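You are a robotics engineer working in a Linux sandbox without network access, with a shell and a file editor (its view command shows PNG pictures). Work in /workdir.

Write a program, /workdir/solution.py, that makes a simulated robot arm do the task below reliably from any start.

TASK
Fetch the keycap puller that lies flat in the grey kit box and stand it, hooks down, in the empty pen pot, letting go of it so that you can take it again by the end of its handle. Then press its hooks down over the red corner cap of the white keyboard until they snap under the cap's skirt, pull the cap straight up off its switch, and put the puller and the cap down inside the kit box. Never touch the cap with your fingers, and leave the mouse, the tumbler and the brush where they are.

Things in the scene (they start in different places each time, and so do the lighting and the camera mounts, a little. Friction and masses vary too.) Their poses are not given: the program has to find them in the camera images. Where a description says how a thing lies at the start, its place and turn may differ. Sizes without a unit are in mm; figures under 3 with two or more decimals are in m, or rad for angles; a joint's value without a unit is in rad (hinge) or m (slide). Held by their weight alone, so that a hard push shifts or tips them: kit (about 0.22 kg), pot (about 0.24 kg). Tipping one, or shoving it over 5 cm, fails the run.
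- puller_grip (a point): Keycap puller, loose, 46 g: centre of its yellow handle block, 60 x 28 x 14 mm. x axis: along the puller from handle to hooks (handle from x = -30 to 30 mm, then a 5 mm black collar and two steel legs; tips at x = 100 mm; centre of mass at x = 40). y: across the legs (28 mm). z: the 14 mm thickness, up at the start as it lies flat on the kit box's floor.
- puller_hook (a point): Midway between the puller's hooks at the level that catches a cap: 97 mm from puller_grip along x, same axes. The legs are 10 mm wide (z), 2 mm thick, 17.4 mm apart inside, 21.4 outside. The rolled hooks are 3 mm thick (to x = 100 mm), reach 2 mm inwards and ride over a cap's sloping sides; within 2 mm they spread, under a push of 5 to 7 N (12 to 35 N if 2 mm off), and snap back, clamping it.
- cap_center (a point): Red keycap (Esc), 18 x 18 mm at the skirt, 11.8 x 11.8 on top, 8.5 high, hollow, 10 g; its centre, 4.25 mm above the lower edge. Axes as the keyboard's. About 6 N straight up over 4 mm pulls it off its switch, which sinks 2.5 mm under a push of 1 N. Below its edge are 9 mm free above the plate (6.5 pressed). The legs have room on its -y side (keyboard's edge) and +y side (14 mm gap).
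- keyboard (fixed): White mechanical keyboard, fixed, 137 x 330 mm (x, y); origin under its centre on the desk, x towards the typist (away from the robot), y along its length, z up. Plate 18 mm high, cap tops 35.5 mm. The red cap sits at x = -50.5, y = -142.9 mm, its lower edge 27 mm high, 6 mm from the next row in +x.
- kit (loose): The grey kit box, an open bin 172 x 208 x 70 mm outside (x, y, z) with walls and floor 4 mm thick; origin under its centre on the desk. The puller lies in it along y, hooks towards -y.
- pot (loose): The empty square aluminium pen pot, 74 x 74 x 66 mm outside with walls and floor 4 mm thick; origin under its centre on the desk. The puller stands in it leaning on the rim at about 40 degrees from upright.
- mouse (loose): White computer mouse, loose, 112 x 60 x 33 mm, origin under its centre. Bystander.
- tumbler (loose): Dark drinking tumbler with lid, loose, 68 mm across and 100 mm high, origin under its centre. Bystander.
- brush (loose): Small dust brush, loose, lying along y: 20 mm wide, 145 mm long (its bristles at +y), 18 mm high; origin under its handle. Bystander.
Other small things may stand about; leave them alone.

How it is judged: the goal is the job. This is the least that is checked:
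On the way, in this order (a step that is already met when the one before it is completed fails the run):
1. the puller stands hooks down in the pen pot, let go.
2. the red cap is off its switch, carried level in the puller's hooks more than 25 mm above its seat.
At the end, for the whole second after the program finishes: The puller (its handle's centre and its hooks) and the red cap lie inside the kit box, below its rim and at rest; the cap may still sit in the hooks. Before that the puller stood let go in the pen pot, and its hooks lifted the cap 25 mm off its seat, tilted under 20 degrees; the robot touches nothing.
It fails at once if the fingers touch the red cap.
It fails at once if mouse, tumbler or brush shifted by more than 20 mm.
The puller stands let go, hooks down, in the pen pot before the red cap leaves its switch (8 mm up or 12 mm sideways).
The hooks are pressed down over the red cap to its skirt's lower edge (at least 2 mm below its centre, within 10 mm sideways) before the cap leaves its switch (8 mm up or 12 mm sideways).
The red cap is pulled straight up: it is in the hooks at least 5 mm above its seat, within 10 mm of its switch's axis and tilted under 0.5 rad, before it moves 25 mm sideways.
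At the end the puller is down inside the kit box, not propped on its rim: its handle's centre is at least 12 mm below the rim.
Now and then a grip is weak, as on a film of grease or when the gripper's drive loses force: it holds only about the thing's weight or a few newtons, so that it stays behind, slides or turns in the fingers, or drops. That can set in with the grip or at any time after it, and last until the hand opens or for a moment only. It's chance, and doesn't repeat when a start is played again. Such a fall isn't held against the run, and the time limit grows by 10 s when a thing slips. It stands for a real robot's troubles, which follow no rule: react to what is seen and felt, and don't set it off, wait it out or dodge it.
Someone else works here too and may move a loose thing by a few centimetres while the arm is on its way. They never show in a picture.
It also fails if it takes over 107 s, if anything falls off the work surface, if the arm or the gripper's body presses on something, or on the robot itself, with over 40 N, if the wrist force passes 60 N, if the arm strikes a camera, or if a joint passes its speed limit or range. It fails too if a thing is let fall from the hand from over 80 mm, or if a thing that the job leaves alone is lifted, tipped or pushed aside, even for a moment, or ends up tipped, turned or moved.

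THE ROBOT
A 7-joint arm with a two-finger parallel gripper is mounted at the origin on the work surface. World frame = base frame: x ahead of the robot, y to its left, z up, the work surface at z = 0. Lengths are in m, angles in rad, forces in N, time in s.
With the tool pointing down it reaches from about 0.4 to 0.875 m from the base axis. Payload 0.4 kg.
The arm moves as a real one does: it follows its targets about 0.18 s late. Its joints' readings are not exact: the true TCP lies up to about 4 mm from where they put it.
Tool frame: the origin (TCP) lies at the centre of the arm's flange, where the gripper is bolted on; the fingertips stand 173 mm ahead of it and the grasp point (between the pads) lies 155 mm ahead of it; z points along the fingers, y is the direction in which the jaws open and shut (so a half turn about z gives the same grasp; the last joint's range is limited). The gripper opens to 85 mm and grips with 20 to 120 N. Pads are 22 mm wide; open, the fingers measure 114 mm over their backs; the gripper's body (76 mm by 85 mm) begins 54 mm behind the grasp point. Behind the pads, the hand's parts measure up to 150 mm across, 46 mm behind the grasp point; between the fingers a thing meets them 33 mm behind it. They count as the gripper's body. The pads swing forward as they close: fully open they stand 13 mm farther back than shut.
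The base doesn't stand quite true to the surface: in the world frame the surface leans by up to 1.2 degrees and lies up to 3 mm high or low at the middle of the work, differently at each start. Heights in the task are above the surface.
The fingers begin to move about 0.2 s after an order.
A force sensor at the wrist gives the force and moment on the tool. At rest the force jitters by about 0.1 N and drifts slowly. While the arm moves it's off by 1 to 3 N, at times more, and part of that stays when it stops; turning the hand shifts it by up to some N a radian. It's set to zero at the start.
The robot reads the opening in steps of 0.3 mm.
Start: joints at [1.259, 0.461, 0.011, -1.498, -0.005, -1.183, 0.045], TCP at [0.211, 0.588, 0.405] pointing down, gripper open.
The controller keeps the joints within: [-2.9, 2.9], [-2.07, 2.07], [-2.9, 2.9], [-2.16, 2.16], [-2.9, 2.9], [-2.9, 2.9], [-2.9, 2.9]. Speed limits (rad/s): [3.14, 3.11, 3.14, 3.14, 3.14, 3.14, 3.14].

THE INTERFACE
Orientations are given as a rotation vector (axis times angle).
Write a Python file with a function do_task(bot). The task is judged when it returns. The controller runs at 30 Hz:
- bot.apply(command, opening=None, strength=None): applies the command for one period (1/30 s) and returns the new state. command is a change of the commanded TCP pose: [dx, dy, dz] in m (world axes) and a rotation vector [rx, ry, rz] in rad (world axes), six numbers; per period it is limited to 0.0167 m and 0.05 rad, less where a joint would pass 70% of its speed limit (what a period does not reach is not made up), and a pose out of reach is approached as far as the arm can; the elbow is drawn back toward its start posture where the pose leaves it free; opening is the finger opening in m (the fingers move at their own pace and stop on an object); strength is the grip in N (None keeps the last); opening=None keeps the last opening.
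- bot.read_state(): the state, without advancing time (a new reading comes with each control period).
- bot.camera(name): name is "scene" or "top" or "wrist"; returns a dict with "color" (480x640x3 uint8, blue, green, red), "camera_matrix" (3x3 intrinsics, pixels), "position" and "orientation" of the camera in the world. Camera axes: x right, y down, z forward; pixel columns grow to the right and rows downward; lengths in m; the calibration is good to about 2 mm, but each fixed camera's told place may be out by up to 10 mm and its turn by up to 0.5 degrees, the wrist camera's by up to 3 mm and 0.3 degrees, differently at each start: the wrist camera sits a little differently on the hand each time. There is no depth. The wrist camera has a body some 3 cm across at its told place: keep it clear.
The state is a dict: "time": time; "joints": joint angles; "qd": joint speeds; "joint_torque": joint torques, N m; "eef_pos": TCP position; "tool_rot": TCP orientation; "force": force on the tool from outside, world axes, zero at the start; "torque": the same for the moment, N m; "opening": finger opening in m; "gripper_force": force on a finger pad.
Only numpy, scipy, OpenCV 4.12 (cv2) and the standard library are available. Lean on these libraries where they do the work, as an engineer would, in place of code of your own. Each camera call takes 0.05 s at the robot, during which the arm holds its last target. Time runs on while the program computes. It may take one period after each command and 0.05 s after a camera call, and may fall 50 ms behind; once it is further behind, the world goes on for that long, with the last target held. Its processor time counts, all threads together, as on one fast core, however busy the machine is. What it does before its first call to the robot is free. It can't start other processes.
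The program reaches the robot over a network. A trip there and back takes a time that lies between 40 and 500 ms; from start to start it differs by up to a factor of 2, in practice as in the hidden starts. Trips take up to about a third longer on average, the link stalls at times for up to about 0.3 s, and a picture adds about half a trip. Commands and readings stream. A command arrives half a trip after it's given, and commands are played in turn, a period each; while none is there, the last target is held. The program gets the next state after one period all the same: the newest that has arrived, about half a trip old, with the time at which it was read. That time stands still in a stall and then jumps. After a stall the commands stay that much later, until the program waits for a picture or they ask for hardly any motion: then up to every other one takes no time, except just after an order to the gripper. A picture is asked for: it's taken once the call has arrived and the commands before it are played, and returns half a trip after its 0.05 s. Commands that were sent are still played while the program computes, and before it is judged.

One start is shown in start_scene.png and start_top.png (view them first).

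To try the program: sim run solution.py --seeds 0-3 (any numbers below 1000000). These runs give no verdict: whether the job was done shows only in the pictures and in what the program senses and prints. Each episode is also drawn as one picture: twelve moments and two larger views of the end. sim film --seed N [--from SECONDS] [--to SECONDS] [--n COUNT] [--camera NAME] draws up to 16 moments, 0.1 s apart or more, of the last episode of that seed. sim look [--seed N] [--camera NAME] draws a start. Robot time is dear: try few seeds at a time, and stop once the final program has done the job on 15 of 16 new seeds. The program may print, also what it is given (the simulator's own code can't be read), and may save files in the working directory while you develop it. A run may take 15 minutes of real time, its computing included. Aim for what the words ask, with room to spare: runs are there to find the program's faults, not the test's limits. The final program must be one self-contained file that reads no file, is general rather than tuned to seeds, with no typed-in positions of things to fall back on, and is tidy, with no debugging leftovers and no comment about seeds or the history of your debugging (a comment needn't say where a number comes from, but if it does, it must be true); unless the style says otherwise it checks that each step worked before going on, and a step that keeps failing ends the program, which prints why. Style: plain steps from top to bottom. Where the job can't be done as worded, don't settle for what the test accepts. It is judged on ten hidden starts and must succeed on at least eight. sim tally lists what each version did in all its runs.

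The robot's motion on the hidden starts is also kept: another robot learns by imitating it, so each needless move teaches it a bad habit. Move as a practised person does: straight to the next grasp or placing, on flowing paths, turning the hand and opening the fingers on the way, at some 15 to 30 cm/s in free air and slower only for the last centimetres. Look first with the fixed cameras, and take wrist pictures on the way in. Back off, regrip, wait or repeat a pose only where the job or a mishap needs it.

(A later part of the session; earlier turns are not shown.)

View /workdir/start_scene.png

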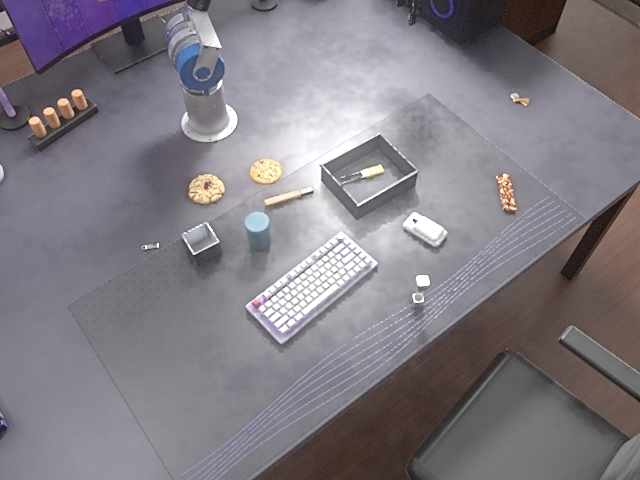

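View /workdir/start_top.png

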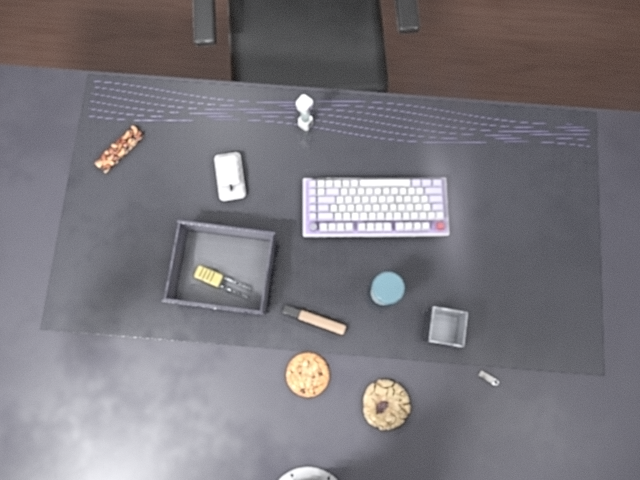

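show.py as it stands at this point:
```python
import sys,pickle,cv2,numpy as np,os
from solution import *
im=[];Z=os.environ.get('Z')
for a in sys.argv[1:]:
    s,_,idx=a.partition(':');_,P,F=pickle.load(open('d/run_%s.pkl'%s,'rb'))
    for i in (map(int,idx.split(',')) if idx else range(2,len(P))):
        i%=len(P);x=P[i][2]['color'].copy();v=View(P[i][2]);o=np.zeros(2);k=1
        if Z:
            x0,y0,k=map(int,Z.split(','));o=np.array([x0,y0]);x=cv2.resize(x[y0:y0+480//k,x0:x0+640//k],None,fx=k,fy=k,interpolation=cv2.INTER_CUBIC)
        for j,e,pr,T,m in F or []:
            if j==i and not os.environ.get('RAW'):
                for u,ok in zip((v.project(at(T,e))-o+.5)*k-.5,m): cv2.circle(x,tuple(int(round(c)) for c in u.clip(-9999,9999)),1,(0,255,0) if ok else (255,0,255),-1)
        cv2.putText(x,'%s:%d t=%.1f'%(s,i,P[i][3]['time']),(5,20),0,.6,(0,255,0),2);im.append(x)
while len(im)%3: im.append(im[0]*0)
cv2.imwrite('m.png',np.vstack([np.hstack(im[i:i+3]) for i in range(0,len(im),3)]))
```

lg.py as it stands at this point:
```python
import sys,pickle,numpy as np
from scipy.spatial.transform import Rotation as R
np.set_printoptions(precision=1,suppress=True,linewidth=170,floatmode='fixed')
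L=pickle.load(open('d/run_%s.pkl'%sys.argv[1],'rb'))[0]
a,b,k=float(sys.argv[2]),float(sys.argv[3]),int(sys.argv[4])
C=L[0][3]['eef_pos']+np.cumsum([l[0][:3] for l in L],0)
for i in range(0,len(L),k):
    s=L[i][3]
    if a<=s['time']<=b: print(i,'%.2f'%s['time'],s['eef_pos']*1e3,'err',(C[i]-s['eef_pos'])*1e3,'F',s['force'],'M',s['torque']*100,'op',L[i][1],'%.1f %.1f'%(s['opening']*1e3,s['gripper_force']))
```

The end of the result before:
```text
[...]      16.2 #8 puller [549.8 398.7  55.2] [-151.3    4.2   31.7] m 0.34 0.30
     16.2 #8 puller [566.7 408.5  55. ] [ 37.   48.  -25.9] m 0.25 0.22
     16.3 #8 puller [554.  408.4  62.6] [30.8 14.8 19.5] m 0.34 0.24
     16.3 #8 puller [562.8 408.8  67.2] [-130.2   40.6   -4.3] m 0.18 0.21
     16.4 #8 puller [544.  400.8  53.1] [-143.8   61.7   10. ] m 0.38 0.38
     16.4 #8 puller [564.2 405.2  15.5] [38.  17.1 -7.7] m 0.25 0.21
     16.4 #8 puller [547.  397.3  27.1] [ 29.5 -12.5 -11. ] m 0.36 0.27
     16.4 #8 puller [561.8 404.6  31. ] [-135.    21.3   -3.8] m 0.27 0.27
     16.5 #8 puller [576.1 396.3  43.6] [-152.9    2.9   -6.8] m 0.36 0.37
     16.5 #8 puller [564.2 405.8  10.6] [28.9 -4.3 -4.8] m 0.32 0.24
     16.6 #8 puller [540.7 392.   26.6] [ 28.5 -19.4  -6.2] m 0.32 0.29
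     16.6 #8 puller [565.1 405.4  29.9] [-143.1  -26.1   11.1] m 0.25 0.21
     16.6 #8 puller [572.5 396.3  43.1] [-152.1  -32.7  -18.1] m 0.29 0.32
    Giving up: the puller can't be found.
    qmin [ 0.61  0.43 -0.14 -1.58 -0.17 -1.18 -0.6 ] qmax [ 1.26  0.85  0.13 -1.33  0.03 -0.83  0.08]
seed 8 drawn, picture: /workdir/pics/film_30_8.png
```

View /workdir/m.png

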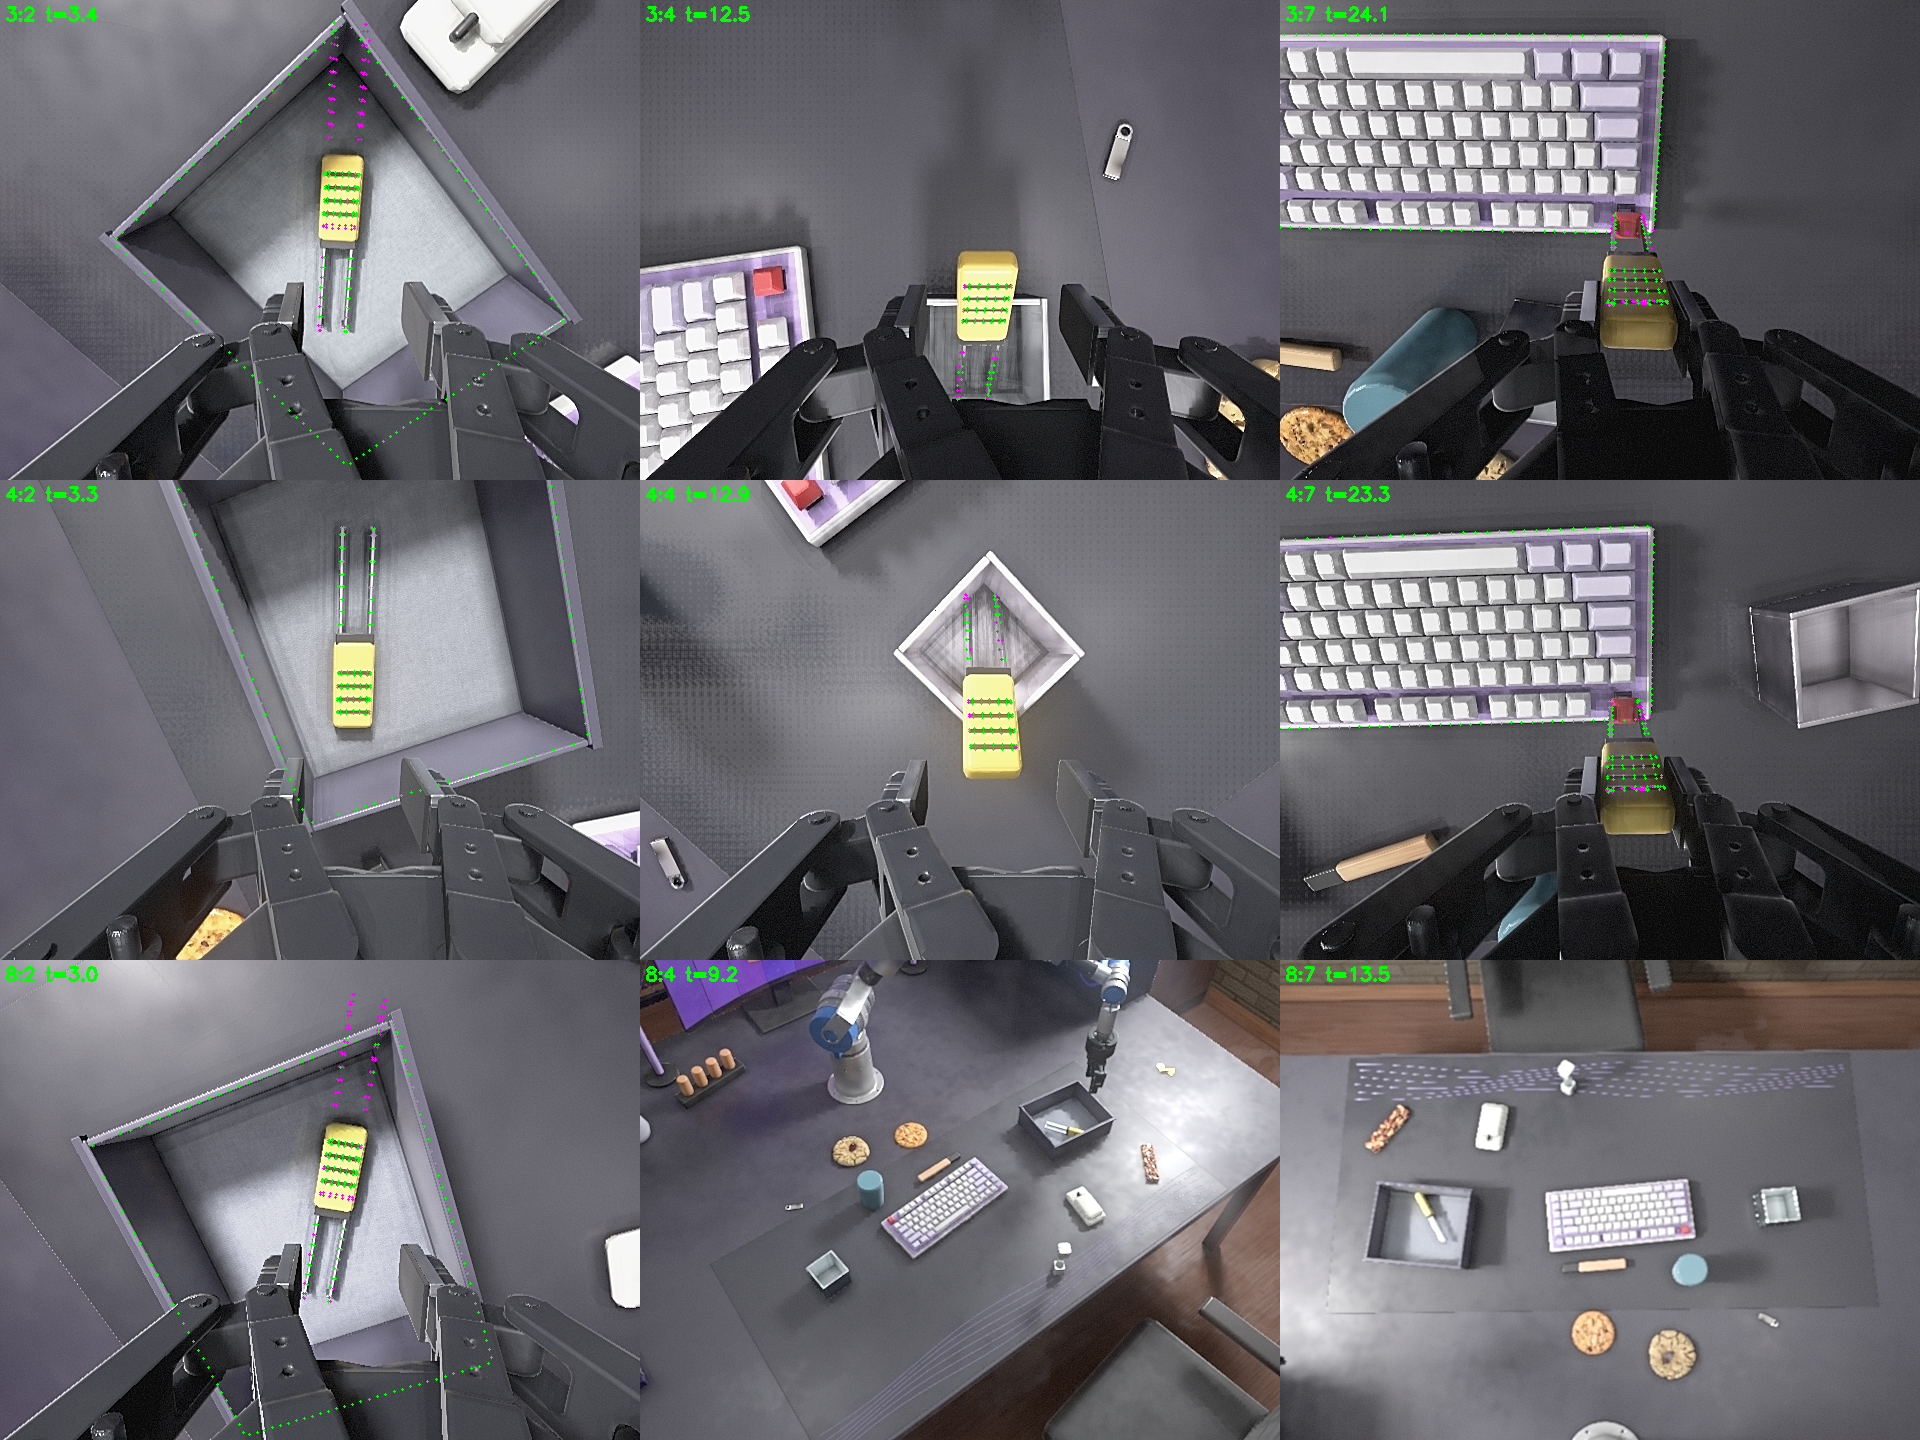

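```bash
cd /workdir; python3 lg.py 8 4.2 6.8 2; echo; python3 lg.py 4 4.6 5.8 3; cat > fp.py <<'E'
import sys,pickle,numpy as np,cv2
rows=[]
for s in sys.argv[1:]:
    L,P,_=pickle.load(open('d/run_%s.pkl'%s,'rb'));im=np.full((240,1900,3),255,'uint8')
    t=np.array([l[3]['time'] for l in L]);k=1880/max(t[-1],36)
    def pl(y,c): cv2.polylines(im,[np.int32(np.c_[t*k,170-y])],False,c)
    for x in range(0,int(t[-1])+1,2): cv2.putText(im,str(x),(int(x*k),236),0,.4,(0,0,0))
    for p in P: cv2.line(im,(int(p[3]['time']*k),0),(int(p[3]['time']*k),225),(210,210,210))
    pl(t*0,(200,200,200));pl(t*0+100,(220,220,220))
    F=np.array([l[3]['force'] for l in L])*5
    pl(F[:,0],(180,180,255));pl(F[:,1],(150,220,150));pl(F[:,2],(255,0,0));pl(np.array([l[3]['gripper_force'] for l in L])*2,(0,140,255))
    cv2.putText(im,s,(5,20),0,.6,(0,0,0));rows.append(im)
cv2.imwrite('f.png',np.vstack(rows))
E
python3 fp.py 3 4 8; RAW=1 python3 show.py 8:3,6 4:8
```

View /workdir/f.png

View /workdir/m.png

```text
90 4.20 [523.7 453.8 204.9] err [ -1.6  -0.3 -20.1] F [-2.0  0.7 -0.7] M [ 9.0 11.9 -2.1] op None 42.0 0.0
92 4.28 [523.6 453.2 198.1] err [ -1.4   0.3 -14.6] F [-1.0  1.1 -1.4] M [ 9.0 10.7 -2.6] op None 42.0 0.0
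94 4.34 [523.5 452.9 193.6] err [ -1.4   0.6 -10.7] F [-0.9  1.6 -1.2] M [ 9.0 11.0 -2.0] op None 42.0 0.0
96 4.41 [523.5 452.6 190.4] err [-1.4  0.9 -7.6] F [-1.2  1.0  0.3] M [ 9.1 10.8 -2.0] op None 42.0 0.0
98 4.47 [523.5 452.4 188.0] err [-1.3  1.0 -5.2] F [-1.3  0.3 -0.1] M [ 7.0 10.0 -2.2] op 0.0 42.0 0.0
100 4.54 [522.9 453.0 186.2] err [-0.7  0.5 -3.4] F [-0.8  1.3 -0.4] M [ 8.0 10.5 -2.4] op None 42.0 0.0
102 4.60 [522.2 453.8 185.2] err [-0.0 -0.3 -2.4] F [-1.2  1.2  0.8] M [ 9.9 10.3 -1.7] op None 42.0 0.0
104 4.67 [521.4 454.8 184.5] err [ 0.8 -1.3 -1.7] F [-0.7  1.6  0.3] M [ 9.1 11.5 -2.3] op None 42.0 0.0
106 4.73 [521.1 455.2 184.2] err [ 1.1 -1.7 -1.4] F [-0.8  1.2 -0.5] M [ 9.6 11.4 -2.1] op None 42.0 0.0
108 4.81 [521.2 455.0 183.9] err [ 1.0 -1.5 -1.1] F [-0.7  1.3 -0.3] M [ 9.3 10.9 -2.5] op None 36.0 0.0
110 4.87 [521.5 454.6 183.7] err [ 0.6 -1.1 -0.9] F [-0.2  1.5  0.7] M [10.5  4.3 -1.5] op None 27.6 15.7
112 4.93 [521.9 454.4 183.6] err [ 0.3 -0.9 -0.8] F [-1.5  1.8  3.4] M [ 4.8 12.6 -3.0] op None 25.1 58.2
114 5.01 [522.2 454.2 183.5] err [-0.0 -0.7 -0.6] F [-1.8  1.5  4.4] M [-2.1 12.9 -3.5] op None 25.1 58.3
116 5.08 [522.6 454.1 183.7] err [-0.5 -0.6  0.3] F [-2.7  2.1 11.9] M [ 3.3 11.6  0.7] op None 24.8 57.0
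118 5.13 [522.7 454.1 183.5] err [-0.5 -0.6  4.9] F [-1.3  1.4  8.8] M [ -3.2 -10.1   1.0] op None 25.9 33.4
120 5.21 [522.7 453.6 182.9] err [-0.5 -0.2  9.5] F [-0.4  0.7  0.9] M [ 5.0 -0.5 -0.9] op 0.042 28.4 4.4
122 5.28 [522.4 453.4 182.6] err [-0.3  0.0  9.8] F [-4.9  1.9 13.3] M [-13.5  55.9 -11.2] op None 25.9 51.4
124 5.34 [522.3 453.5 182.8] err [-0.2 -0.0  9.6] F [-0.1  1.7  1.4] M [16.2 -7.2  1.3] op None 25.4 58.5
126 5.41 [521.7 453.2 183.7] err [0.5 0.3 8.7] F [-1.1  0.4 -1.2] M [10.2 12.4 -2.8] op None 25.4 58.4
128 5.47 [521.6 453.2 185.9] err [0.6 0.3 6.5] F [-0.8  0.8 -0.9] M [12.0 10.5 -3.0] op None 25.4 58.4
130 5.54 [521.8 453.2 188.3] err [0.4 0.3 4.1] F [-1.5  0.9 -0.6] M [ 8.9  9.3 -1.7] op None 31.4 0.0
132 5.61 [522.0 453.3 190.1] err [0.2 0.2 1.8] F [-0.8  0.4  0.0] M [ 8.3 10.0 -2.4] op None 41.0 0.0
134 5.67 [522.1 453.3 191.2] err [ 0.1  0.2 -0.7] F [-1.4  0.5 -0.7] M [ 8.8  9.2 -2.3] op None 42.0 0.0
136 5.74 [522.2 453.5 192.1] err [-0.0  0.0 -3.8] F [-1.2  0.9 -0.2] M [ 8.8  9.7 -2.1] op None 42.0 0.0
138 5.81 [522.2 453.6 192.4] err [-0.1 -0.1 -6.8] F [-0.5  1.1 -0.0] M [ 8.8  9.9 -2.5] op None 42.0 0.0
140 5.88 [522.3 453.6 192.3] err [-0.1 -0.1 -8.6] F [-1.1  0.9 -0.4] M [ 8.9 10.5 -1.6] op None 42.0 0.0
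142 5.94 [522.3 453.7 192.2] err [-0.2 -0.2 -9.3] F [-1.0  0.8 -0.0] M [ 8.4 10.6 -2.1] op None 42.0 0.0
144 6.01 [522.5 453.8 191.8] err [-0.3 -0.3 -9.1] F [-0.6  0.9 -0.1] M [ 8.4 10.7 -1.7] op None 42.0 0.0
146 6.08 [522.6 454.0 191.5] err [-0.4 -0.5 -8.7] F [-1.2  0.4 -0.2] M [ 8.7 10.1 -1.7] op None 42.0 0.0
148 6.14 [522.7 454.1 190.5] err [-0.5 -0.6 -7.7] F [-0.9  0.5 -0.2] M [ 8.5 10.1 -1.2] op None 42.0 0.0
150 6.21 [522.6 454.0 188.6] err [-0.4 -0.5 -5.8] F [-1.4  1.2  0.3] M [ 8.9 10.0 -2.1] op None 42.0 0.0
152 6.28 [522.4 453.8 186.8] err [-0.3 -0.4 -4.0] F [-1.0  1.0 -0.3] M [ 8.7 10.0 -1.9] op None 42.0 0.0
154 6.34 [522.3 453.7 185.5] err [-0.2 -0.2 -2.7] F [-0.3  1.8 -0.2] M [ 8.7 11.0 -3.0] op None 40.7 0.0
156 6.41 [522.3 453.7 184.8] err [-0.1 -0.2 -2.0] F [-0.7  0.9 -0.2] M [ 8.3 10.3 -1.8] op None 31.1 0.0
158 6.47 [522.3 453.7 184.5] err [-0.2 -0.2 -1.7] F [-1.5  1.6  3.1] M [ 4.7 14.9 -4.1] op None 24.3 57.8
160 6.53 [522.9 454.4 185.1] err [-0.7 -0.9 -2.3] F [-2.3  3.4 19.9] M [-11.4 -55.7   9.2] op None 18.6 10.7
162 6.60 [523.9 454.3 185.8] err [-1.8 -0.8 -3.0] F [ 2.2  1.8 20.7] M [ -43.3 -111.1   12.5] op None 7.9 9.7
164 6.67 [524.4 454.5 186.0] err [-2.2 -1.0 -3.2] F [ 0.2  4.7 17.3] M [ 22.5 -64.5  14.2] op None 0.3 8.2
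166 6.74 [524.1 454.8 185.9] err [-2.0 -1.3 -3.1] F [-0.5  5.0 17.6] M [ 23.8 -48.6  11.9] op None 0.0 8.2

105 4.61 [505.5 204.7 207.1] err [ -1.7  -1.1 -25.7] F [ 1.2  0.4 -0.1] M [ -1.1 -16.4  -0.3] op None 42.0 0.0
108 4.71 [504.6 204.1 196.1] err [ -0.8  -0.5 -14.8] F [ 1.0 -0.3 -0.3] M [ -2.5 -15.6  -0.3] op None 42.0 0.0
111 4.80 [504.1 203.9 189.7] err [-0.4 -0.3 -8.3] F [ 1.0 -0.6  1.1] M [ -3.4 -15.5   0.9] op None 42.0 0.0
114 4.90 [503.9 203.9 185.4] err [-0.2 -0.3 -4.1] F [0.9 0.4 0.1] M [ -1.7 -16.3   0.4] op None 42.0 0.0
117 5.01 [503.9 203.7 183.1] err [-0.1 -0.1 -1.8] F [0.2 0.4 0.0] M [ -2.1 -16.0   0.2] op None 42.0 0.0
120 5.10 [503.9 203.6 182.4] err [-0.1 -0.1 -1.1] F [0.5 0.5 0.1] M [ -0.9 -16.1   0.6] op None 42.0 0.0
123 5.21 [503.9 203.6 182.0] err [-0.1 -0.0 -0.7] F [0.6 0.3 0.0] M [ -1.4 -15.2   0.3] op None 39.6 0.0
126 5.30 [503.8 203.5 181.7] err [-0.1  0.0 -0.4] F [-0.2 -0.1  3.9] M [1.7 2.5 3.1] op None 26.8 56.7
129 5.41 [503.9 203.5 181.6] err [-0.2  0.0 -0.2] F [-0.3  0.1  6.0] M [10.6 14.7  4.8] op None 26.8 57.9
132 5.51 [504.0 203.5 181.4] err [-0.2  0.0  2.8] F [-0.7  0.0  9.1] M [11.1 32.3  6.0] op None 26.8 58.5
135 5.61 [504.1 203.6 181.3] err [-0.3  0.0 15.0] F [-1.7 -0.2 13.8] M [11.4 68.6  9.7] op None 26.8 59.4
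138 5.71 [504.2 203.6 181.3] err [-0.4 -0.0 37.8] F [-2.5 -0.3 18.6] M [ 12.3 100.5  11.5] op None 26.8 60.2
```

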